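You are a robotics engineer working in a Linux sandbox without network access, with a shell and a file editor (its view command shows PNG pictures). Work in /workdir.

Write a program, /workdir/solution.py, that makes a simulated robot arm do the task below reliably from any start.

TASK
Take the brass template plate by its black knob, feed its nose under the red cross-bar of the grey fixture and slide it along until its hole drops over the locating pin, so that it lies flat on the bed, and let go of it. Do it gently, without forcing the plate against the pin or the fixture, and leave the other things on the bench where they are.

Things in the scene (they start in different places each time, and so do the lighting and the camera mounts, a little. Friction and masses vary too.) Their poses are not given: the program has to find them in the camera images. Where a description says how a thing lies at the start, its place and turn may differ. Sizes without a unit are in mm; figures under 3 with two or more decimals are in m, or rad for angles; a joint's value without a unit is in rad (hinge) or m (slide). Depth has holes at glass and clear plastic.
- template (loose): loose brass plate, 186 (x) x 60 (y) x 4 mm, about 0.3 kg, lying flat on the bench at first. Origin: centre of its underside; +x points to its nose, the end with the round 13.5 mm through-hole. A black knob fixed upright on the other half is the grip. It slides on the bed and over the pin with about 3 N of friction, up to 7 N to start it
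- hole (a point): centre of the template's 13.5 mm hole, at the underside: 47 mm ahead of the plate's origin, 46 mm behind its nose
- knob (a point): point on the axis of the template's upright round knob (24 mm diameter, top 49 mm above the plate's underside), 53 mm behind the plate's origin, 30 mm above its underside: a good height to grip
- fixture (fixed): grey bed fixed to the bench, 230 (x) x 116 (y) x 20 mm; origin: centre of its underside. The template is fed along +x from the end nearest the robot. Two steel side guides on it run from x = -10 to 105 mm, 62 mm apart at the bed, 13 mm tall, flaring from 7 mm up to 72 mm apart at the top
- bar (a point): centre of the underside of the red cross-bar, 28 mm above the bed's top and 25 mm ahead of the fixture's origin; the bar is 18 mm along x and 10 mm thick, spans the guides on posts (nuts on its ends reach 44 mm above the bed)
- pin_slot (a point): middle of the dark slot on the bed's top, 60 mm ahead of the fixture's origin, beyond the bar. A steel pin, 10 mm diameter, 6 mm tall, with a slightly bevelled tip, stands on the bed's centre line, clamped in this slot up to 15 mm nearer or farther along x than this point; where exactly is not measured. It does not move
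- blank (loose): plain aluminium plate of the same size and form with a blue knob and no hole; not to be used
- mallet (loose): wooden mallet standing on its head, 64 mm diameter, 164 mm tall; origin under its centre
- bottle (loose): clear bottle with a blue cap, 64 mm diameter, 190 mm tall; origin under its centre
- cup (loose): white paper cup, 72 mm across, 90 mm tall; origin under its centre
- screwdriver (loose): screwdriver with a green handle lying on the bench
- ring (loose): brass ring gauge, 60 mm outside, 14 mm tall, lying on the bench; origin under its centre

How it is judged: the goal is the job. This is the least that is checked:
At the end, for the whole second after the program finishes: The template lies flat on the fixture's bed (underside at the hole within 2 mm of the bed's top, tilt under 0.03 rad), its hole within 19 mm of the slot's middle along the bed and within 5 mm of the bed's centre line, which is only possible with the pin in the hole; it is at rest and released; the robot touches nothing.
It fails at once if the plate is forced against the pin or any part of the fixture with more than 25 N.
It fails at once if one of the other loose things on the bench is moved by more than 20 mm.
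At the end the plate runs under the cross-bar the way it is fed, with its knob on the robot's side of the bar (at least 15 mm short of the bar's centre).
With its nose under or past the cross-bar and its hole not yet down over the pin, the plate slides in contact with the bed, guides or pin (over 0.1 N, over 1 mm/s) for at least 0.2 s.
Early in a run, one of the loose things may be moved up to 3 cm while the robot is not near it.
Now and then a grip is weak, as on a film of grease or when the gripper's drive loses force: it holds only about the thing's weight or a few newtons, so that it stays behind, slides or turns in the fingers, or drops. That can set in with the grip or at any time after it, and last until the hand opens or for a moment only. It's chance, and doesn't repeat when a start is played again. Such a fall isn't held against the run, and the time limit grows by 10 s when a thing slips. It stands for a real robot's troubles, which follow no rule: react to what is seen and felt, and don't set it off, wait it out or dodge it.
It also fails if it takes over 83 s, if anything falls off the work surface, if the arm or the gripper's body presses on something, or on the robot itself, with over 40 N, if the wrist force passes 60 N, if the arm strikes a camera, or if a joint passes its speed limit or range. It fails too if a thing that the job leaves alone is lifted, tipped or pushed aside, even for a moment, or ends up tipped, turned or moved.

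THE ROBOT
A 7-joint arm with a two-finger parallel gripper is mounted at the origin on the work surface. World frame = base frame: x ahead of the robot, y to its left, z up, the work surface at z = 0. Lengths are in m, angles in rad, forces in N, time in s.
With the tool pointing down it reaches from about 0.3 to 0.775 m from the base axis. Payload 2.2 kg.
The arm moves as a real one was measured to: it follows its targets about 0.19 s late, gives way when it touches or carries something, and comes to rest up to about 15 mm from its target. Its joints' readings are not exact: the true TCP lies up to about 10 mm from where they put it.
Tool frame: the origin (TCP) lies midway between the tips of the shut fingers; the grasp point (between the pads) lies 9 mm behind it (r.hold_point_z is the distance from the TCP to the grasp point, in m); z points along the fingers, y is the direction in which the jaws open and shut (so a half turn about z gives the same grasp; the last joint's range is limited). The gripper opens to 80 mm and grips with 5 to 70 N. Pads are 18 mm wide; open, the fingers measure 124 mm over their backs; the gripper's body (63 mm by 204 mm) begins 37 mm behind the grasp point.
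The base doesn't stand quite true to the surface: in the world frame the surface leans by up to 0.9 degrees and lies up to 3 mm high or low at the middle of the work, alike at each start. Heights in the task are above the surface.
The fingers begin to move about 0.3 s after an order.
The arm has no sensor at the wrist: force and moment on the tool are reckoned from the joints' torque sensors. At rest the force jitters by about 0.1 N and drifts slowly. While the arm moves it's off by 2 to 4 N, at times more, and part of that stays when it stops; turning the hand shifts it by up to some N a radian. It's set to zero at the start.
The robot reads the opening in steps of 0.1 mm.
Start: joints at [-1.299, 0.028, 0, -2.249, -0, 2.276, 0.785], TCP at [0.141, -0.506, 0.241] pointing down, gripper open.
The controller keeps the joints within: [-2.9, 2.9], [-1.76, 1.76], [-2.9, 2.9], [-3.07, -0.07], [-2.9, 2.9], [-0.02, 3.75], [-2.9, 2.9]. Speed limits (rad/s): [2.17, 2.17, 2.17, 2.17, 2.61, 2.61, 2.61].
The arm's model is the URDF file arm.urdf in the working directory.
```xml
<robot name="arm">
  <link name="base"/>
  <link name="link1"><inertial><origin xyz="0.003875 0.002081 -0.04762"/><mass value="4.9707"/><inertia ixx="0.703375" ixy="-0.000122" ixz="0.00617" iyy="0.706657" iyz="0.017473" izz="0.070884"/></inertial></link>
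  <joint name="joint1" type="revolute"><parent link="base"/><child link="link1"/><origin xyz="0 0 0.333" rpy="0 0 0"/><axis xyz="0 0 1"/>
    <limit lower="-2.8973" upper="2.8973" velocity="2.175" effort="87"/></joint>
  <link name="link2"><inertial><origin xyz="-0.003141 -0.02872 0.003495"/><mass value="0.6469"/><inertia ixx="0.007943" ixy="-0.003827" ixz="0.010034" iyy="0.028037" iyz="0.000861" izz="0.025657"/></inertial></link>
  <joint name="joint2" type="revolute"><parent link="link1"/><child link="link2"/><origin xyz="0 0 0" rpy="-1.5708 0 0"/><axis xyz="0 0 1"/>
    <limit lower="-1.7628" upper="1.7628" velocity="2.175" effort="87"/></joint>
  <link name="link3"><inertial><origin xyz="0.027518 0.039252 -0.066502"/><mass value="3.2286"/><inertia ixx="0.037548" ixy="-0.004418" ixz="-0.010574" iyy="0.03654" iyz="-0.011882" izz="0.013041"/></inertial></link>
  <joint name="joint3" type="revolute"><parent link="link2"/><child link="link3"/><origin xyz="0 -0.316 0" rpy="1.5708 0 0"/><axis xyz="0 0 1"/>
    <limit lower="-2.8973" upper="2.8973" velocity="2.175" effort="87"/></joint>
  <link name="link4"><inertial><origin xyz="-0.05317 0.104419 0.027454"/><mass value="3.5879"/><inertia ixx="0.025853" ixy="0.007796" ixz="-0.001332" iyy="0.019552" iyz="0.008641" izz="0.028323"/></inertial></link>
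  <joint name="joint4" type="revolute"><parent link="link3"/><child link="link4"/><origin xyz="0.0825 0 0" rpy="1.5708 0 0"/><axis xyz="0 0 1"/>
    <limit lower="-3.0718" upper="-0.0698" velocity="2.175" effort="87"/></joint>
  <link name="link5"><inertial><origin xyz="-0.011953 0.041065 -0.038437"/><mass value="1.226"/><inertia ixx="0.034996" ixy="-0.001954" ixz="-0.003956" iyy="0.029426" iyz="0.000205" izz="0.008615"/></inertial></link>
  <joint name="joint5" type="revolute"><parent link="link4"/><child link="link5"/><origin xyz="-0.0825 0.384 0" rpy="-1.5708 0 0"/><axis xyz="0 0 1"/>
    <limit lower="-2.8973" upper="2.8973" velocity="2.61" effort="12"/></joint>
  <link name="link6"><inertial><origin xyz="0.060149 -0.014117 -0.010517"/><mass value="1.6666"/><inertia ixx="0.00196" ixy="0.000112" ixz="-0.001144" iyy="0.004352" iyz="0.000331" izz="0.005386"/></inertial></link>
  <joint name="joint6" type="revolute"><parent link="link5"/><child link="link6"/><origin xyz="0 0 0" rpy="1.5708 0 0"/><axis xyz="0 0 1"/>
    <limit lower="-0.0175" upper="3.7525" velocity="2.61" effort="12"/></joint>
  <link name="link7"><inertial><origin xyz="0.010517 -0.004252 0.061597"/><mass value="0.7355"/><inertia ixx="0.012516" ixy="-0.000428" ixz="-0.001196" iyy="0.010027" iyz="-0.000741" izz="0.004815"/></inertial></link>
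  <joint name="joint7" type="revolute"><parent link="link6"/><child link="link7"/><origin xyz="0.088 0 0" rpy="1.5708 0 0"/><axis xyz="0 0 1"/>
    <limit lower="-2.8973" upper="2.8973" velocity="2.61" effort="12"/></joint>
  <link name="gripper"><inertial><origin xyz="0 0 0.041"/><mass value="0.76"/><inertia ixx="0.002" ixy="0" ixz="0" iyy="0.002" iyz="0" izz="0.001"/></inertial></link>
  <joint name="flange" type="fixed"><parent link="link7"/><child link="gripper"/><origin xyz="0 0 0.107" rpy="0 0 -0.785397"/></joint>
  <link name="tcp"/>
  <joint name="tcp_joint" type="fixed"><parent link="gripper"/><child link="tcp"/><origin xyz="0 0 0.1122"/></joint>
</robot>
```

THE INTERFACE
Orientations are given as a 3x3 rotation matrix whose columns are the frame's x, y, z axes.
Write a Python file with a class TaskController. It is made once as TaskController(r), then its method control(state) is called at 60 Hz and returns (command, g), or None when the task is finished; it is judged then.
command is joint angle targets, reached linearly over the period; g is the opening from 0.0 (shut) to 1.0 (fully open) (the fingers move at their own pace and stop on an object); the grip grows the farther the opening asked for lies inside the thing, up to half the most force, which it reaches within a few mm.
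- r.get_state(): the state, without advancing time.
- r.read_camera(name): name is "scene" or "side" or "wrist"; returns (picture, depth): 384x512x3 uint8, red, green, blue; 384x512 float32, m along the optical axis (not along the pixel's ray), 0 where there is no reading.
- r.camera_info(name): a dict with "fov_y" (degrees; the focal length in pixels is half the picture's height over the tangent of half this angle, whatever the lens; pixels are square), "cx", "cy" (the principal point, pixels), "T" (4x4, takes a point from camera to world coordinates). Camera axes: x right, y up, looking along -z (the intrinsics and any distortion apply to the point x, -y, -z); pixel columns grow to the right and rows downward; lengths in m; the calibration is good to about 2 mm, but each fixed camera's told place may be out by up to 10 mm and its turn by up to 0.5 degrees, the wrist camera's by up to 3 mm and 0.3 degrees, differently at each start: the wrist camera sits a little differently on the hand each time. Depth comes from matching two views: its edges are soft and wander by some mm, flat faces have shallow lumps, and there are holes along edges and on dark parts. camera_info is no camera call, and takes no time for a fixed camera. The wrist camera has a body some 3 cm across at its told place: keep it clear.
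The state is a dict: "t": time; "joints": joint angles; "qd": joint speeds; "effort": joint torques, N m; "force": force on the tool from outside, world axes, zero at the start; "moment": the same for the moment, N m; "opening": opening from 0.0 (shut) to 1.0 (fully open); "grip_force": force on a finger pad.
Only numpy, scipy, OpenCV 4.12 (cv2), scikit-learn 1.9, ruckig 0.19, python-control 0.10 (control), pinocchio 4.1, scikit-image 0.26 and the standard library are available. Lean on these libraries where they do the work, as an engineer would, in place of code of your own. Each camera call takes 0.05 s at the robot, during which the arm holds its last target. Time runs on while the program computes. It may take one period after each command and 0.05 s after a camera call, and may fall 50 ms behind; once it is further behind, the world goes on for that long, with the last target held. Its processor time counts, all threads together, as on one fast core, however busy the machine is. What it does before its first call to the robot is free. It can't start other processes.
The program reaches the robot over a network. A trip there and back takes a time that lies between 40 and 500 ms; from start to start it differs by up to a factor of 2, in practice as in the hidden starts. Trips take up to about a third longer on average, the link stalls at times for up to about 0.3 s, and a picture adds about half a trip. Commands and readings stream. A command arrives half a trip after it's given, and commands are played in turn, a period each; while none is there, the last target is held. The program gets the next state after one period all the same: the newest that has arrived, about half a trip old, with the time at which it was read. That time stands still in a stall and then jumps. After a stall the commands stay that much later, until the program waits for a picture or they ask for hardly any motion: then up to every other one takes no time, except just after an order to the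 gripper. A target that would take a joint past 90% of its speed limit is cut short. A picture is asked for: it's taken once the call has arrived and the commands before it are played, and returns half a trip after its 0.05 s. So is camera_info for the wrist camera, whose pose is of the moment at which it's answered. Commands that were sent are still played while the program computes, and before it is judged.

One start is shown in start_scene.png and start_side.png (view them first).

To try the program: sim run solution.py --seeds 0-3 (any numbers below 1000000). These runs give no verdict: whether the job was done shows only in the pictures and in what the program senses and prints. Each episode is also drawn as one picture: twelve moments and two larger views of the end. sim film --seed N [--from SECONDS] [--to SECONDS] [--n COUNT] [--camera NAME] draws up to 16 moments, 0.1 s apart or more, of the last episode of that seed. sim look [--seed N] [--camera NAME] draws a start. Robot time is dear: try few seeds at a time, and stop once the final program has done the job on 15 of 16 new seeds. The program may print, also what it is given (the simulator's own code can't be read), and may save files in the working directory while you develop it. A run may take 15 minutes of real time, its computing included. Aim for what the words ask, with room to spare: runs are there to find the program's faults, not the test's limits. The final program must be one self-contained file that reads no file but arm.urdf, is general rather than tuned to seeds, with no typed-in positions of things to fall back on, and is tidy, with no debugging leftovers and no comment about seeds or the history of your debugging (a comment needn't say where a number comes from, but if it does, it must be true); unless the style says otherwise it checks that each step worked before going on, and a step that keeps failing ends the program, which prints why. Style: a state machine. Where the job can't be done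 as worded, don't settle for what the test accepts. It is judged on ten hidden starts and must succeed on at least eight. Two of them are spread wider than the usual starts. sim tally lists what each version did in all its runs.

View /workdir/start_scene.png

View /workdir/start_side.png

```bash
cd /workdir; ls -la; sim --help; sim run --help; sim film --help; sim look --help; nproc; python -V
```

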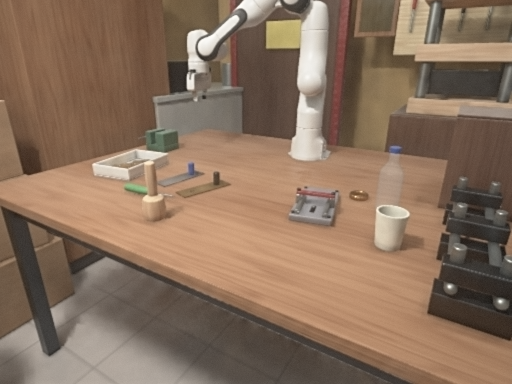

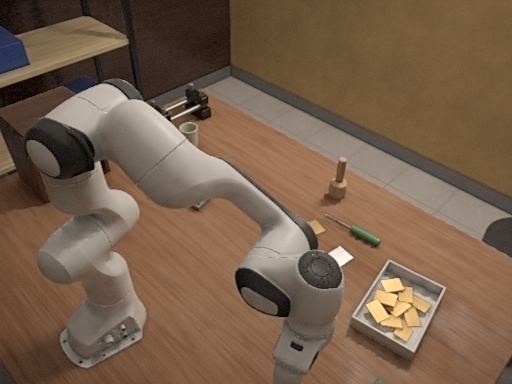

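```text
total 540
drwxr-xr-x  3 agent agent   4096 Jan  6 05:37 .
drwxr-xr-x 23 root  root    4096 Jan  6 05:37 ..
-rw-r--r--  1 agent agent   3571 Jan  1  1970 arm.urdf
drwxr-xr-x  2 agent agent   4096 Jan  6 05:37 pics
-rw-r--r--  1 agent agent 256905 Jan  1  1970 start_scene.png
-rw-r--r--  1 agent agent 274932 Jan  1  1970 start_side.png
usage: sim [-h] {run,look,film,tally} ...

positional arguments:
  {run,look,film,tally}

options:
  -h, --help            show this help message and exit
usage: sim run [-h] [--seeds SEEDS] [--film] program

positional arguments:
  program

options:
  -h, --help     show this help message and exit
  --seeds SEEDS
  --film
usage: sim film [-h] [--seed SEED] [--from START] [--to STOP] [--n N]
                [--camera CAMERA]

options:
  -h, --help       show this help message and exit
  --seed SEED
  --from START
  --to STOP
  --n N
  --camera CAMERA
usage: sim look [-h] [--seed SEED] [--camera CAMERA]

options:
  -h, --help       show this help message and exit
  --seed SEED
  --camera CAMERA
4
Python 3.13.15
```

```bash
cd /workdir; for s in 1 2 3; do sim look --seed $s; done; sim look --seed 1 --camera wrist; ls pics; sim tally
```

```text
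picture: /workdir/pics/look_1.png
picture: /workdir/pics/look_2.png
picture: /workdir/pics/look_3.png
picture: /workdir/pics/look_4.png
look_1.png
look_2.png
look_3.png
look_4.png
no runs yet
```

```bash
cd /workdir; python -c "
import cv2,numpy as np
I=[cv2.imread(f'pics/look_{i}.png') for i in range(1,5)]
print([i.shape for i in I])
cv2.imwrite('a.png',np.vstack([np.hstack(I[:2]),np.hstack(I[2:])]))"
```

View /workdir/a.png

```text
[(384, 512, 3), (384, 512, 3), (384, 512, 3), (384, 512, 3)]
```

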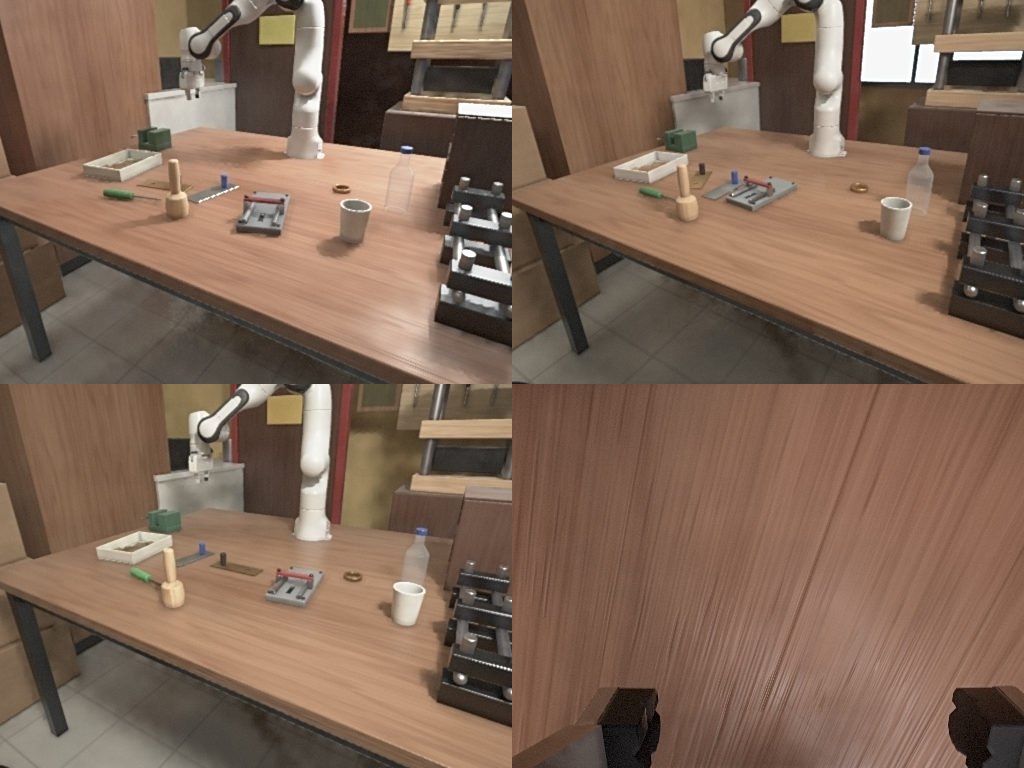

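```bash
cd /workdir; mkdir -p data; cat > explore.py <<'EOF'
import numpy as np, pinocchio as pin, pickle, time, os
np.set_printoptions(precision=4,suppress=True,linewidth=150)
M=pin.buildModelFromUrdf('arm.urdf'); D=M.createData(); F=M.getFrameId('tcp')
def fk(q):
    pin.framesForwardKinematics(M,D,np.asarray(q,float)); return D.oMf[F].homogeneous.copy()
def ik(p,R,q):
    q=q.copy()
    for _ in range(50):
        T=fk(q); e=np.r_[p-T[:3,3],pin.log3(R@T[:3,:3].T)]
        J=pin.computeFrameJacobian(M,D,q,F,pin.LOCAL_WORLD_ALIGNED); J[:,2]=0
        q+=np.clip(np.linalg.lstsq(J,e,rcond=None)[0],-.3,.3)
    return q
def down(y):
    c,s=np.cos(y),np.sin(y); return np.array([[c,s,0],[s,-c,0],[0,0,-1.]])
class TaskController:
    def __init__(s,r):
        s.r=r; s.st=r.get_state(); s.q=np.array(s.st['joints']); s.g=1.; s.gen=s.run(); s.log=[]; s.pics=[]
    def control(s,st):
        s.st=st; s.log.append((dict(st),s.q.copy()))
        try: next(s.gen)
        except StopIteration:
            pickle.dump((s.log,s.pics),open('data/ex_%d.pkl'%len(os.listdir('data')),'wb')); return None
        return s.q,s.g
    def move(s,p,y,T,wait=1.2):
        q0=s.q.copy(); q1=ik(np.array(p),down(y),q0); n=int(T*60)
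        for i in range(1,n+1):
            u=i/n; s.q=q0+(q1-q0)*u**3*(10-15*u+6*u*u); yield
        for i in range(int(wait*60)): yield
        print('err',(fk(s.st['joints'])-fk(s.q))[:3,3],np.array(s.st['joints'])-s.q,s.st['force'])
    def pic(s,n):
        t=s.r.get_state()['t']; im,d=s.r.read_camera(n); t1=s.r.get_state()['t'];ci=s.r.camera_info(n); st=s.r.get_state()
        s.pics.append((n,im,d,ci,st)); print(n,t,t1,st['t'],{k:v for k,v in ci.items() if k!='T'})
        print(np.linalg.inv(fk(st['joints']))@ci['T'] if n=='wrist' else ci['T'])
    def run(s):
        print(s.r.hold_point_z,s.st)
        s.pic('scene'); s.pic('side'); s.pic('wrist')
        yield from s.move([.42,-.2,.36],0,2.2); s.pic('wrist')
        yield from s.move([.45,.08,.36],0,1.5); s.pic('wrist')
        yield from s.move([.45,.05,.22],0,1.5); s.pic('wrist')
        yield from s.move([.42,-.2,.22],0,1.5); s.pic('wrist')
        yield from s.move([.42,-.2,.22],1.,1.5); s.pic('wrist')
EOF
sim run explore.py --seeds 1-3
```

```text
seed 1: ran (18.26 s)
  peaks (forces smoothed over 0.04 s; joint_speed as a share of its limit): {'wrist_N': 1.26, 'joint_speed': 0.46}
  printed:
    0.0088 {'t': 0.0, 'joints': array([-1.2991,  0.0296,  0.0001, -2.2517,  0.    ,  2.2765,  0.7854]), 'qd': array([-0.0017,  0.0001,  0.0024,  0.0017,  0.0013,  0.0014,  0.0009]), 'effort': array([  0.3318, -29.566 ,   0.358 ,  21.4879,   0.4773,   2.4373,   0.0874]), 'force': array([0., 0., 0.]), 'moment': array([ 0.0033, -0.0076,  0.0022]), 'grip_force': 0.0, 'opening': 1.0004347826086957}
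    scene 0.0 0.1667 0.1667 {'fov_y': 59.574377024386685, 'cx': 253.78404257274775, 'cy': 187.76266395135627}
    [[-0.4962 -0.3084  0.8116  1.3926]
     [ 0.8681 -0.192   0.4578  0.5315]
     [ 0.0147  0.9317  0.363   0.4069]
     [ 0.      0.      0.      1.    ]]
    side 0.1667 0.4167 0.4167 {'fov_y': 45.62509864097308, 'cx': 253.9209908927989, 'cy': 186.77588457354776}
    [[ 0.6753  0.5121 -0.5307 -0.2302]
     [-0.737   0.4412 -0.5121 -0.7308]
     [-0.0281  0.737   0.6753  1.0969]
     [ 0.      0.      0.      1.    ]]
    wrist 0.4167 0.6583 0.7917 {'fov_y': 51.821153895671266, 'cx': 247.51212973148046, 'cy': 191.03179072832936}
    [[ 0.0004  0.949   0.3153  0.0676]
     [ 1.     -0.0001 -0.0009 -0.0135]
     [-0.0008  0.3153 -0.949  -0.0922]
     [ 0.      0.      0.      1.    ]]
    err [ 0.007  -0.0017 -0.0066] [-0.0111  0.0228  0.0144  0.0043 -0.      0.0238  0.0175] [ 1.2875  4.0492 -0.1125]
    wrist 4.1917 4.4417 4.5667 {'fov_y': 51.821153895671266, 'cx': 247.51212973148046, 'cy': 191.03179072832936}
    [[ 0.0004  0.949   0.3153  0.0676]
     [ 1.     -0.0002 -0.0009 -0.0135]
     [-0.0008  0.3153 -0.949  -0.0922]
     [ 0.      0.      0.      1.    ]]
    err [ 0.0071  0.0013 -0.007 ] [-0.0116  0.0251  0.012   0.0053 -0.      0.0227 -0.0089] [ 0.4985  4.4225 -0.2811]
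    wrist 7.25 7.525 7.6583 {'fov_y': 51.821153895671266, 'cx': 247.51212973148046, 'cy': 191.03179072832936}
    [[ 0.0004  0.949   0.3153  0.0676]
     [ 1.     -0.0002 -0.0009 -0.0135]
     [-0.0008  0.3153 -0.949  -0.0922]
     [ 0.      0.      0.      1.    ]]
    err [-0.0026  0.0036 -0.0028] [ 0.006   0.008   0.0026  0.0055 -0.     -0.0168  0.0212] [1.0477 4.5431 1.112 ]
    wrist 10.35 10.6083 10.7417 {'fov_y': 51.821153895671266, 'cx': 247.51212973148046, 'cy': 191.03179072832936}
    [[ 0.0004  0.949   0.3153  0.0676]
     [ 1.     -0.0001 -0.0009 -0.0135]
     [-0.0008  0.3153 -0.949  -0.0922]
     [ 0.      0.      0.      1.    ]]
    err [-0.0061  0.0036 -0.0031] [ 0.0085 -0.008  -0.0074 -0.0151  0.     -0.006   0.0166] [0.991  4.6349 1.7465]
    wrist 13.4333 13.6917 13.8167 {'fov_y': 51.821153895671266, 'cx': 247.51212973148046, 'cy': 191.03179072832936}
    [[ 0.0004  0.949   0.3153  0.0676]
     [ 1.     -0.0001 -0.0009 -0.0135]
     [-0.0008  0.3153 -0.949  -0.0922]
     [ 0.      0.      0.      1.    ]]
    err [-0.006   0.0035 -0.003 ] [ 0.0085 -0.008  -0.0074 -0.015  -0.     -0.006   0.0164] [-0.9991  5.4235 -0.9132]
    wrist 16.525 16.775 16.8917 {'fov_y': 51.821153895671266, 'cx': 247.51212973148046, 'cy': 191.03179072832936}
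    [[ 0.0004  0.949   0.3153  0.0676]
     [ 1.     -0.0002 -0.0008 -0.0135]
     [-0.0008  0.3153 -0.949  -0.0922]
     [ 0.      0.      0.      1.    ]]
seed 2: ran (19.09 s)
  peaks (forces smoothed over 0.04 s; joint_speed as a share of its limit): {'wrist_N': 1.16, 'joint_speed': 0.46}
  printed:
    0.0088 {'t': 0.0, 'joints': array([-1.2991,  0.0296,  0.0001, -2.2517, -0.    ,  2.2765,  0.7854]), 'qd': array([ 0.0012,  0.0009,  0.0014, -0.0014,  0.001 ,  0.0004,  0.0003]), 'effort': array([  0.3312, -29.5701,   0.3514,  21.4826,   0.4745,   2.4359,   0.0827]), 'force': array([0., 0., 0.]), 'moment': array([ 0.0008,  0.0043, -0.0024]), 'grip_force': 0.0, 'opening': 1.0004347826086957}
    scene 0.0 0.2167 0.2167 {'fov_y': 59.574377024386685, 'cx': 253.78404257274775, 'cy': 187.76266395135627}
    [[-0.5236 -0.3261  0.7871  1.4064]
     [ 0.8518 -0.1846  0.4902  0.5612]
     [-0.0145  0.9271  0.3744  0.4308]
     [ 0.      0.      0.      1.    ]]
    side 0.2167 0.5333 0.5333 {'fov_y': 45.62509864097308, 'cx': 253.9209908927989, 'cy': 186.77588457354776}
    [[ 0.6793  0.4963 -0.5406 -0.2326]
     [-0.7339  0.4606 -0.4993 -0.7244]
     [ 0.0012  0.7359  0.6771  1.1194]
     [ 0.      0.      0.      1.    ]]
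    wrist 0.5333 0.8417 1.0083 {'fov_y': 51.821153895671266, 'cx': 247.51212973148046, 'cy': 191.03179072832936}
    [[ 0.0004  0.949   0.3153  0.0676]
     [ 1.     -0.0002 -0.0009 -0.0135]
     [-0.0008  0.3153 -0.949  -0.0922]
     [ 0.      0.      0.      1.    ]]
    err [ 0.007  -0.0018 -0.0066] [-0.0108  0.0228  0.0141  0.0043 -0.      0.0238  0.0174] [ 1.3096 -1.1962  1.38  ]
    wrist 4.4167 4.7333 4.9083 {'fov_y': 51.821153895671266, 'cx': 247.51212973148046, 'cy': 191.03179072832936}
    [[ 0.0004  0.949   0.3153  0.0676]
     [ 1.     -0.0001 -0.0008 -0.0135]
     [-0.0008  0.3153 -0.949  -0.0922]
     [ 0.      0.      0.      1.    ]]
    err [ 0.0071  0.0013 -0.0071] [-0.0114  0.0251  0.0118  0.0053 -0.      0.0227 -0.0089] [ 0.1773  0.4169 -0.1701]
    wrist 7.6167 7.925 8.1083 {'fov_y': 51.821153895671266, 'cx': 247.51212973148046, 'cy': 191.03179072832936}
    [[ 0.0004  0.949   0.3153  0.0676]
     [ 1.     -0.0001 -0.0009 -0.0135]
     [-0.0008  0.3153 -0.949  -0.0922]
     [ 0.      0.      0.      1.    ]]
    err [-0.0026  0.0036 -0.0028] [ 0.006   0.008   0.0026  0.0056 -0.     -0.0168  0.0212] [-0.1014  0.4282 -0.4042]
    wrist 10.8167 11.125 11.3 {'fov_y': 51.821153895671266, 'cx': 247.51212973148046, 'cy': 191.03179072832936}
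    [[ 0.0004  0.949   0.3153  0.0676]
     [ 1.     -0.0001 -0.0009 -0.0135]
     [-0.0008  0.3153 -0.949  -0.0922]
     [ 0.      0.      0.      1.    ]]
    err [-0.0061  0.0036 -0.0031] [ 0.0083 -0.0079 -0.0073 -0.0151 -0.     -0.006   0.0166] [ 0.5176  0.7743 -0.5964]
    wrist 13.9833 14.3083 14.5083 {'fov_y': 51.821153895671266, 'cx': 247.51212973148046, 'cy': 191.03179072832936}
    [[ 0.0004  0.949   0.3153  0.0676]
     [ 1.     -0.0002 -0.0008 -0.0135]
     [-0.0008  0.3153 -0.949  -0.0922]
     [ 0.      0.      0.      1.    ]]
    err [-0.006   0.0035 -0.003 ] [ 0.0083 -0.0079 -0.0072 -0.015  -0.     -0.006   0.0164] [ 0.3393  1.1231 -0.3741]
    wrist 17.2 17.5167 17.7 {'fov_y': 51.821153895671266, 'cx': 247.51212973148046, 'cy': 191.03179072832936}
    [[ 0.0004  0.949   0.3153  0.0676]
     [ 1.     -0.0002 -0.0008 -0.0135]
     [-0.0008  0.3153 -0.949  -0.0922]
     [ 0.      0.      0.      1.    ]]
seed 3: ran (18.38 s)
  peaks (forces smoothed over 0.04 s; joint_speed as a share of its limit): {'wrist_N': 1.24, 'joint_speed': 0.46}
  printed:
    0.0088 {'t': 0.0, 'joints': array([-1.2991,  0.0296,  0.0001, -2.2517,  0.    ,  2.2765,  0.7854]), 'qd': array([ 0.0002,  0.0013, -0.0001, -0.0009,  0.0001, -0.0013,  0.    ]), 'effort': array([  0.3357, -29.5682,   0.3537,  21.4785,   0.4744,   2.4385,   0.0883]), 'force': array([0., 0., 0.]), 'moment': array([-0.0022, -0.0031, -0.0047]), 'grip_force': 0.0, 'opening': 1.0004347826086957}
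    scene 0.0 0.175 0.175 {'fov_y': 59.574377024386685, 'cx': 253.78404257274775, 'cy': 187.76266395135627}
    [[-0.5166 -0.3241  0.7925  1.407 ]
     [ 0.8562 -0.1921  0.4796  0.5466]
     [-0.0032  0.9263  0.3767  0.4323]
     [ 0.      0.      0.      1.    ]]
    side 0.175 0.425 0.425 {'fov_y': 45.62509864097308, 'cx': 253.9209908927989, 'cy': 186.77588457354776}
    [[ 0.6791  0.4876 -0.5487 -0.2506]
     [-0.734   0.4579 -0.5016 -0.717 ]
     [ 0.0066  0.7434  0.6689  1.0848]
     [ 0.      0.      0.      1.    ]]
    wrist 0.425 0.6667 0.8083 {'fov_y': 51.821153895671266, 'cx': 247.51212973148046, 'cy': 191.03179072832936}
    [[ 0.0004  0.949   0.3153  0.0676]
     [ 1.     -0.0001 -0.0009 -0.0135]
     [-0.0008  0.3153 -0.949  -0.0923]
     [ 0.      0.      0.      1.    ]]
    err [ 0.007  -0.0017 -0.0066] [-0.011   0.0228  0.0144  0.0043 -0.      0.0238  0.0175] [-1.1832 -2.315  -1.6195]
    wrist 4.2 4.45 4.5917 {'fov_y': 51.821153895671266, 'cx': 247.51212973148046, 'cy': 191.03179072832936}
    [[ 0.0004  0.949   0.3153  0.0676]
     [ 1.     -0.0001 -0.0009 -0.0135]
     [-0.0008  0.3153 -0.949  -0.0922]
     [ 0.      0.      0.      1.    ]]
    err [ 0.0071  0.0012 -0.0071] [-0.0121  0.0251  0.0122  0.0053 -0.      0.0227 -0.0091] [-0.6477 -0.5455  0.0245]
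    wrist 7.2917 7.6083 7.75 {'fov_y': 51.821153895671266, 'cx': 247.51212973148046, 'cy': 191.03179072832936}
    [[ 0.0004  0.949   0.3153  0.0676]
     [ 1.     -0.0001 -0.0009 -0.0135]
     [-0.0008  0.3153 -0.949  -0.0923]
     [ 0.      0.      0.      1.    ]]
    err [-0.0026  0.0035 -0.0028] [ 0.006   0.008   0.0026  0.0055 -0.     -0.0168  0.0212] [-1.5167 -0.4092 -0.9494]
    wrist 10.45 10.7 10.8333 {'fov_y': 51.821153895671266, 'cx': 247.51212973148046, 'cy': 191.03179072832936}
    [[ 0.0004  0.949   0.3153  0.0676]
     [ 1.     -0.0002 -0.0009 -0.0135]
     [-0.0008  0.3153 -0.949  -0.0922]
     [ 0.      0.      0.      1.    ]]
    err [-0.0061  0.0036 -0.0031] [ 0.0085 -0.008  -0.0074 -0.0151 -0.     -0.006   0.0165] [-0.9201  0.8462 -2.9201]
    wrist 13.5417 13.7833 13.925 {'fov_y': 51.821153895671266, 'cx': 247.51212973148046, 'cy': 191.03179072832936}
    [[ 0.0004  0.949   0.3153  0.0676]
     [ 1.     -0.0001 -0.0009 -0.0135]
     [-0.0008  0.3153 -0.949  -0.0923]
     [ 0.      0.      0.      1.    ]]
    err [-0.006   0.0035 -0.003 ] [ 0.0085 -0.008  -0.0075 -0.015  -0.     -0.006   0.0163] [ 0.5648 -0.9915 -1.0162]
    wrist 16.6333 16.8833 17.0167 {'fov_y': 51.821153895671266, 'cx': 247.51212973148046, 'cy': 191.03179072832936}
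    [[ 0.0004  0.949   0.3153  0.0676]
     [ 1.     -0.0001 -0.0008 -0.0135]
     [-0.0008  0.3153 -0.949  -0.0922]
     [ 0.      0.      0.      1.    ]]
seed 1 drawn, picture: /workdir/pics/film_3_1.png
seed 2 drawn, picture: /workdir/pics/film_3_2.png
seed 3 drawn, picture: /workdir/pics/film_3_3.png
3 run
```

```bash
cd /workdir; ls data; python -c "
import cv2,numpy as np,pickle
rows=[]
for k in range(3):
    log,p=pickle.load(open(f'data/ex_{k}.pkl','rb'))
    rows.append(np.hstack([p[i][1][...,::-1] for i in (3,4,5,6)]))
    if k==0: rows.append(np.hstack([cv2.applyColorMap(np.clip((p[i][2]-.25)*255/.3,0,255).astype('u1'),cv2.COLORMAP_TURBO) for i in (3,4,5,6)]))
cv2.imwrite('a.png',np.vstack(rows))"
```

View /workdir/a.png

```text
ex_0.pkl
ex_1.pkl
ex_2.pkl
```

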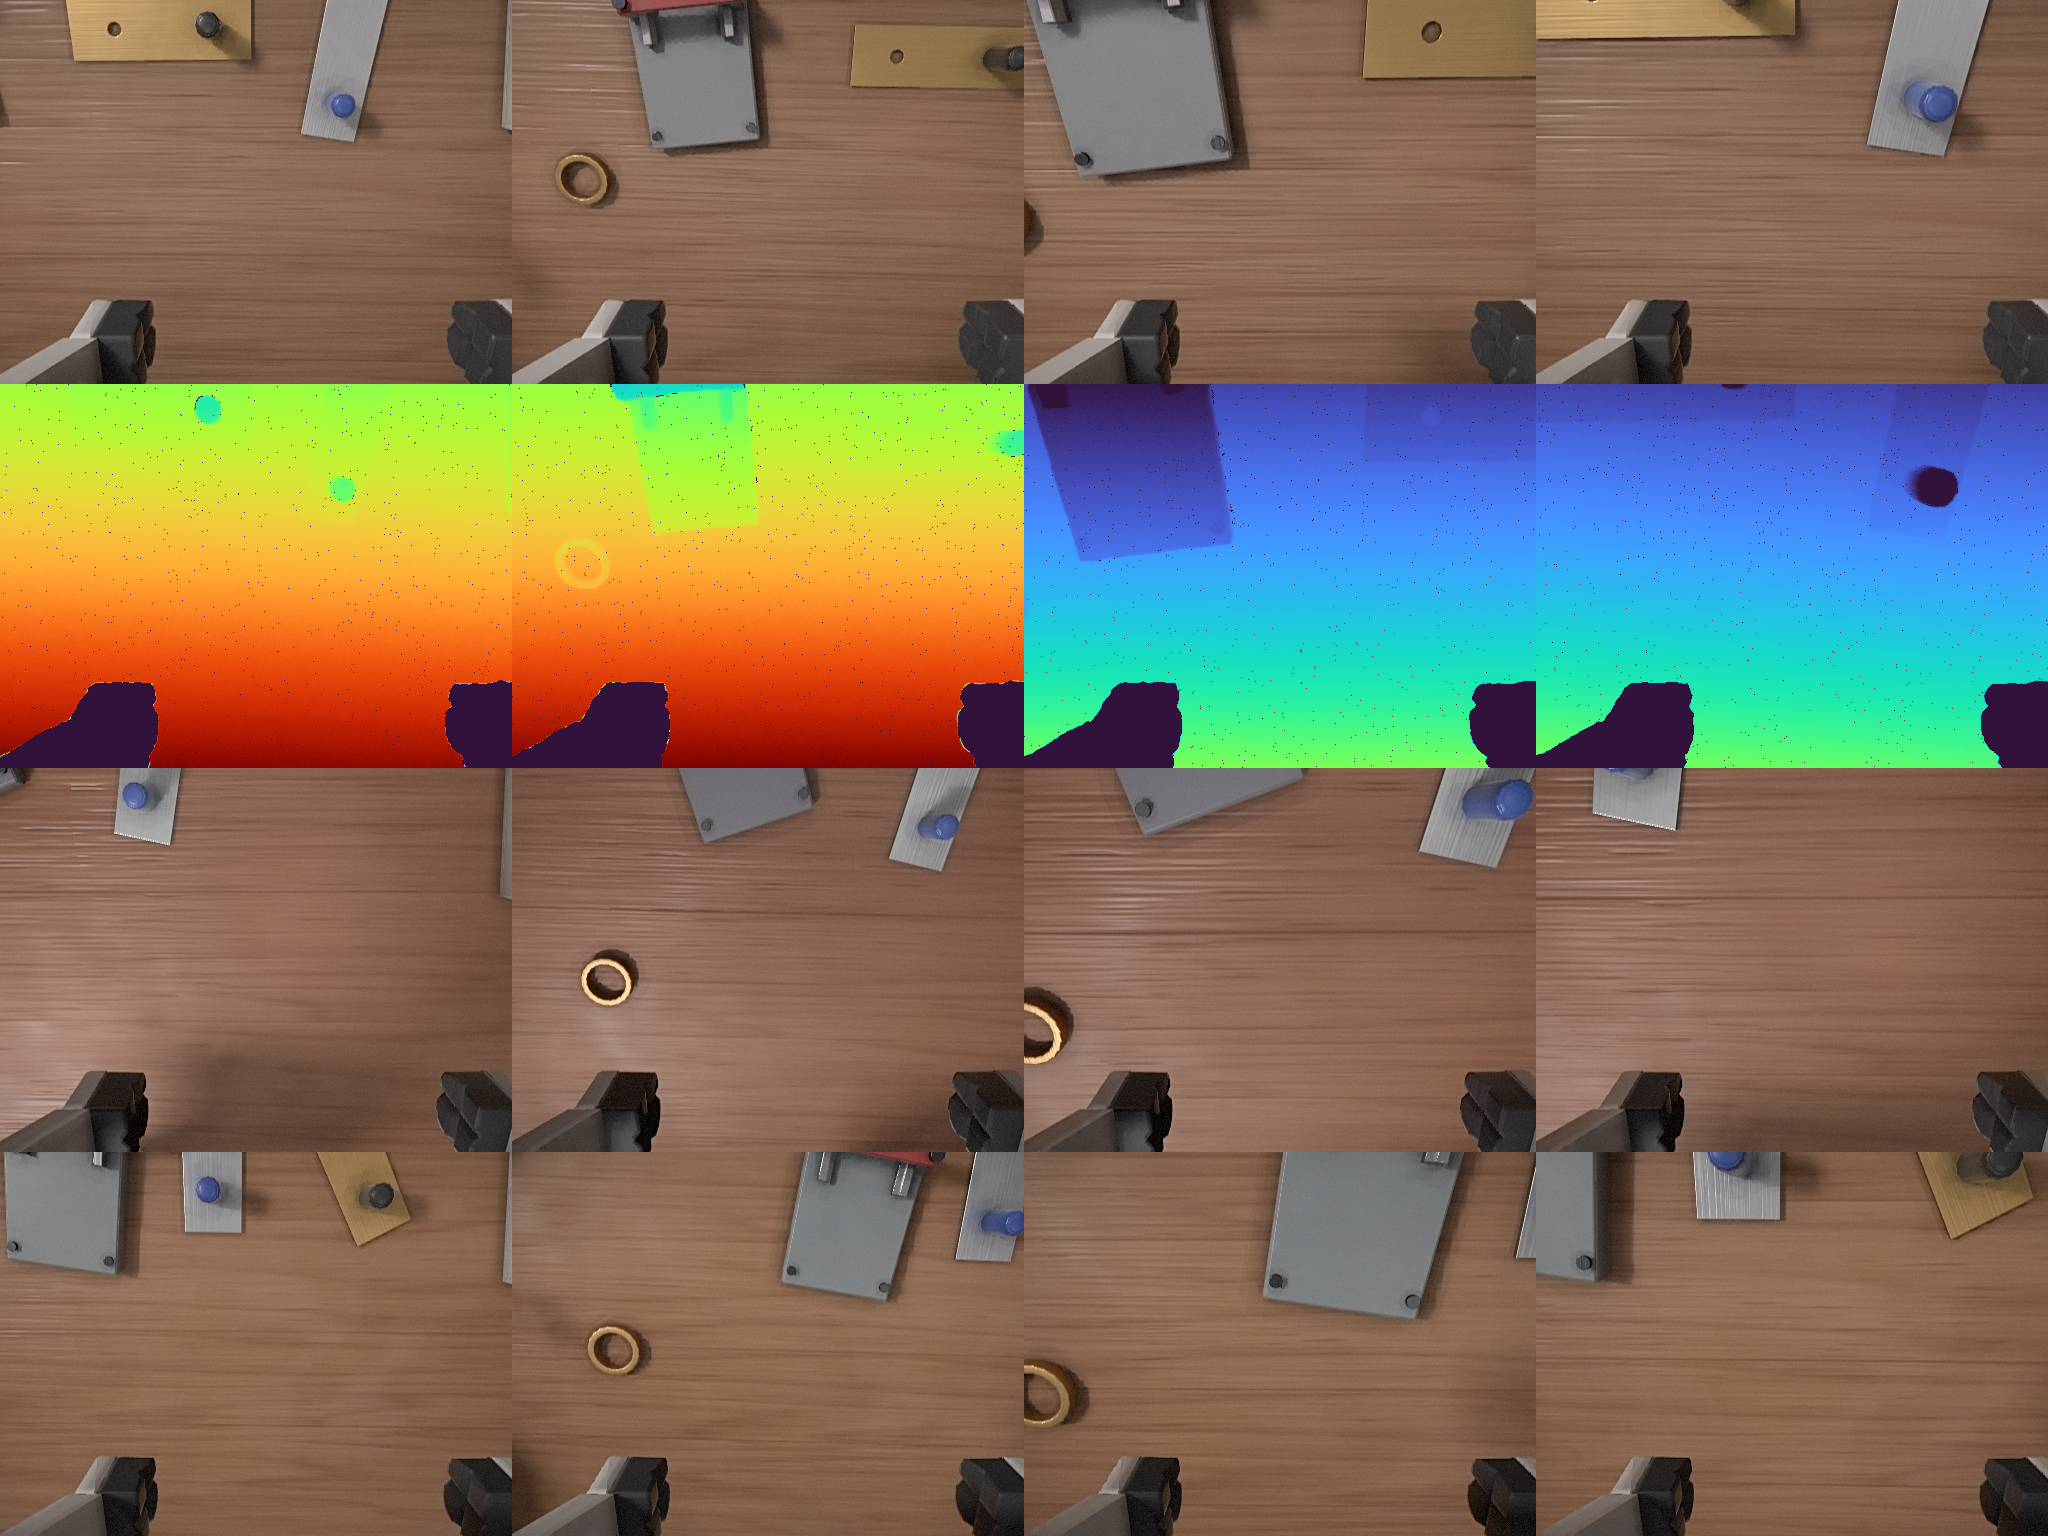

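```bash
cd /workdir; cat > an1.py <<'EOF'
import cv2,numpy as np,pickle
from explore import *
def cloud(d,ci):
    f=192/np.tan(np.radians(ci['fov_y'])/2); v,u=np.mgrid[:384,:512]
    P=np.dstack([(u-ci['cx'])/f*d,-(v-ci['cy'])/f*d,-d]); return P@ci['T'][:3,:3].T+ci['T'][:3,3]
out=[]
for k in range(3):
    log,p=pickle.load(open(f'data/ex_{k}.pkl','rb'))
    for i,(n,im,d,ci,st) in enumerate(p):
        P=cloud(d,ci); m=(d>0)&(abs(P[...,2])<.03)&(abs(P[...,0]-.5)<.4)&(abs(P[...,1])<.6)
        for th in (.01,.004,.002,.002):
            A=np.c_[P[m][:,:2]-[.5,0],np.ones(m.sum())]; c=np.linalg.lstsq(A,P[m][:,2],rcond=None)[0]
            h=P[...,2]-(P[...,:2]-[.5,0])@c[:2]-c[2]; m=(d>0)&(abs(h)<th*(1 if n=='wrist' else 3))&(abs(P[...,0]-.5)<.4)&(abs(P[...,1])<.6)
        print(k,n,c,h[m].std())
        if i in(0,4,5): out.append(cv2.applyColorMap(np.clip((h+.005)*255/(.03 if i else .06),0,255).astype('u1'),cv2.COLORMAP_TURBO))
cv2.imwrite('a.png',np.vstack([np.hstack(out[3*i:3*i+3]) for i in range(3)]))
t=np.array([l[0]['t'] for l in log]);q=np.array([l[0]['joints'] for l in log]);c=np.array([l[1] for l in log]);e=np.array([l[0]['effort'] for l in log])
for i in range(0,420,10): print(i,round(t[i],3),q[i]-c[i],log[i][0]['force'])
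EOF
python an1.py; python -c "import matplotlib; print(matplotlib.__version__)"; python -c "import mujoco"
```

View /workdir/a.png

```text
0 scene [-0.01   -0.0036  0.0011] 0.0014980798618063032
0 side [-0.0089 -0.0101 -0.0014] 0.002572718193871347
0 wrist [-0.0166 -0.0227 -0.0052] 0.0007025863434330353
0 wrist [ 0.0019 -0.0188  0.0058] 0.0008027122321104755
0 wrist [ 0.0105 -0.0074  0.01  ] 0.0007969306754596784
0 wrist [ 0.0108 -0.0071  0.0094] 0.0006913138285894309
0 wrist [ 0.0031 -0.0173  0.0058] 0.0006947487657276371
0 wrist [ 0.0014 -0.0186  0.0053] 0.0006959866847633274
1 scene [-0.0108  0.0038 -0.0058] 0.0014442096152245676
1 side [-0.0147 -0.0031 -0.0057] 0.002672388712957197
1 wrist [-0.0175 -0.0232 -0.0066] 0.0007018659724909722
1 wrist [ 0.0012 -0.02    0.0044] 0.0007973466477167053
1 wrist [ 0.0104 -0.0084  0.0091] 0.000793452410404726
1 wrist [ 0.0096 -0.0077  0.0084] 0.0006822290027890841
1 wrist [ 0.0019 -0.0182  0.0045] 0.0006875246066400385
1 wrist [ 0.0016 -0.019   0.0043] 0.0006894956693739177
2 scene [-0.0123  0.0072 -0.0059] 0.0014939041786675526
2 side [-0.0036  0.0024  0.0065] 0.0026285497902331797
2 wrist [-0.0208 -0.0253 -0.0099] 0.0007005886519814173
2 wrist [ 0.0028 -0.0237  0.0027] 0.0007968745108517173
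2 wrist [ 0.0118 -0.0122  0.0084] 0.0007965275339207253
2 wrist [ 0.0108 -0.0115  0.0077] 0.0006852103966649252
2 wrist [ 0.0034 -0.0219  0.0029] 0.0006866876550241907
2 wrist [ 0.0062 -0.0199  0.0035] 0.0006952838623792539
0 0.0 [0. 0. 0. 0. 0. 0. 0.] [0. 0. 0.]
10 1.183 [-0.0033  0.0012 -0.      0.0001  0.      0.0011  0.0017] [ 0.1458 -0.1441 -0.0557]
20 1.35 [-0.0234  0.0085 -0.     -0.0005 -0.      0.0079  0.0122] [ 0.0173 -0.1222  0.2938]
30 1.517 [-0.0686  0.0254 -0.     -0.0017  0.      0.0233  0.036 ] [ 0.4573 -0.6841  0.1002]
40 1.675 [-0.1303  0.0518  0.0005 -0.0004 -0.      0.0481  0.0721] [-2.1721 -1.6165 -0.1667]
50 1.85 [-0.1881  0.0848  0.0028  0.0012 -0.      0.0811  0.1053] [-1.4266 -1.4272 -1.9146]
60 2.008 [-0.2387  0.1115  0.0059  0.0031 -0.      0.1095  0.1357] [-1.2068 -1.3271 -0.9452]
70 2.183 [-0.2619  0.1219  0.0093  0.0051 -0.      0.1186  0.1538] [-0.8001 -1.3277  0.1744]
80 2.35 [-0.2669  0.1232  0.012   0.0071 -0.      0.1189  0.1639] [ 0.1931 -1.2638 -0.4506]
90 2.508 [-0.2579  0.1198  0.0132  0.0088 -0.      0.114   0.1624] [ 0.0769 -0.8233 -1.119 ]
100 2.683 [-0.2133  0.1043  0.0139  0.0101 -0.      0.0972  0.1417] [ 0.0119 -0.9811  1.1342]
110 2.85 [-0.1582  0.0842  0.0141  0.011  -0.      0.0769  0.1152] [-0.7223 -0.066  -1.2321]
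120 3.017 [-0.0985  0.0612  0.0141  0.0114 -0.      0.0545  0.0834] [ 0.2288 -0.4632  0.5165]
130 3.183 [-0.0473  0.0404  0.0141  0.0103 -0.      0.0358  0.0533] [ 0.7545 -0.2939  0.9001]
140 3.333 [-0.02    0.0281  0.0141  0.0078 -0.      0.0267  0.0345] [ 0.806  -0.4136  0.449 ]
150 3.5 [-0.0109  0.023   0.0141  0.0056 -0.      0.0239  0.0234] [ 1.0831 -1.0606  0.3052]
160 3.675 [-0.0108  0.0228  0.0141  0.0046 -0.      0.0238  0.0187] [ 1.2255 -1.2783  0.6387]
170 3.85 [-0.0108  0.0228  0.0141  0.0043 -0.      0.0238  0.0177] [ 1.0261 -1.0696  1.0839]
180 4.008 [-0.0108  0.0228  0.0141  0.0043 -0.      0.0238  0.0175] [ 1.2132 -1.1582  1.0939]
190 4.183 [-0.0108  0.0228  0.0141  0.0043 -0.      0.0238  0.0174] [ 1.099  -1.1448  1.2408]
200 4.35 [-0.0108  0.0228  0.0141  0.0043 -0.      0.0238  0.0174] [ 1.0831 -1.1429  1.1993]
210 5.017 [-0.0125  0.0228  0.0141  0.0043 -0.      0.0238  0.0158] [ 1.1907 -0.9283  1.2337]
220 5.183 [-0.037   0.0238  0.0141  0.0053 -0.      0.0239 -0.0088] [ 1.2296 -1.1164  1.1991]
230 5.333 [-0.1029  0.0265  0.0141  0.0079 -0.      0.0239 -0.0748] [ 1.067  -1.4083  1.3645]
240 5.508 [-0.1944  0.0307  0.0141  0.0118 -0.      0.0241 -0.1777] [-1.2517 -1.6447  0.54  ]
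250 5.683 [-0.2682  0.0358  0.0141  0.0162 -0.      0.0242 -0.2592] [-0.691  -2.2891  0.128 ]
260 5.85 [-0.2965  0.0403  0.0141  0.0198 -0.      0.0243 -0.2907] [-0.1185 -1.3243 -0.0338]
270 6.017 [-0.268   0.042   0.0141  0.0211 -0.      0.0241 -0.2653] [ 0.2038 -0.1484 -1.0851]
280 6.175 [-0.2012  0.0404  0.0141  0.0195 -0.      0.0236 -0.201 ] [ 0.8236  0.6814 -0.2894]
290 6.342 [-0.1093  0.0355  0.0141  0.015  -0.      0.0231 -0.1103] [ 0.0721  0.6196 -0.7242]
300 6.517 [-0.0372  0.0297  0.0141  0.0097 -0.      0.0227 -0.0379] [-1.66   -0.3391 -0.5492]
310 6.683 [-0.0124  0.026   0.0141  0.0064 -0.      0.0227 -0.0112] [-0.4126  0.5364 -0.5106]
320 6.833 [-0.0114  0.0251  0.0133  0.0055 -0.      0.0227 -0.0089] [ 0.3727 -0.0923 -0.2915]
330 7.017 [-0.0114  0.0251  0.0119  0.0053 -0.      0.0227 -0.0089] [ 0.3185  0.2745 -0.027 ]
340 7.183 [-0.0114  0.0251  0.0118  0.0053 -0.      0.0227 -0.0089] [ 0.0854  0.4375 -0.0401]
350 7.35 [-0.0114  0.0251  0.0118  0.0053 -0.      0.0227 -0.0089] [ 0.1639  0.4989 -0.1067]
360 7.517 [-0.0114  0.0251  0.0118  0.0053 -0.      0.0227 -0.0089] [ 0.1495  0.4577 -0.1879]
370 8.183 [-0.0113  0.0249  0.0118  0.0055 -0.      0.0224 -0.0089] [ 0.1942  0.3428 -0.1546]
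380 8.35 [-0.0095  0.0202  0.0118  0.0118 -0.      0.0114 -0.007 ] [ 0.2145  0.5255 -0.0204]
390 8.508 [-0.0034  0.005   0.0118  0.0318 -0.     -0.0241 -0.001 ] [ 0.1847  0.3712 -0.2018]
400 8.675 [ 0.0069 -0.0209  0.0113  0.0625 -0.     -0.0847  0.0093] [0.3188 0.6718 0.5576]
410 8.85 [ 0.0199 -0.053   0.0083  0.0889 -0.     -0.1544  0.0223] [0.5761 0.5061 1.9682]
3.11.2
```

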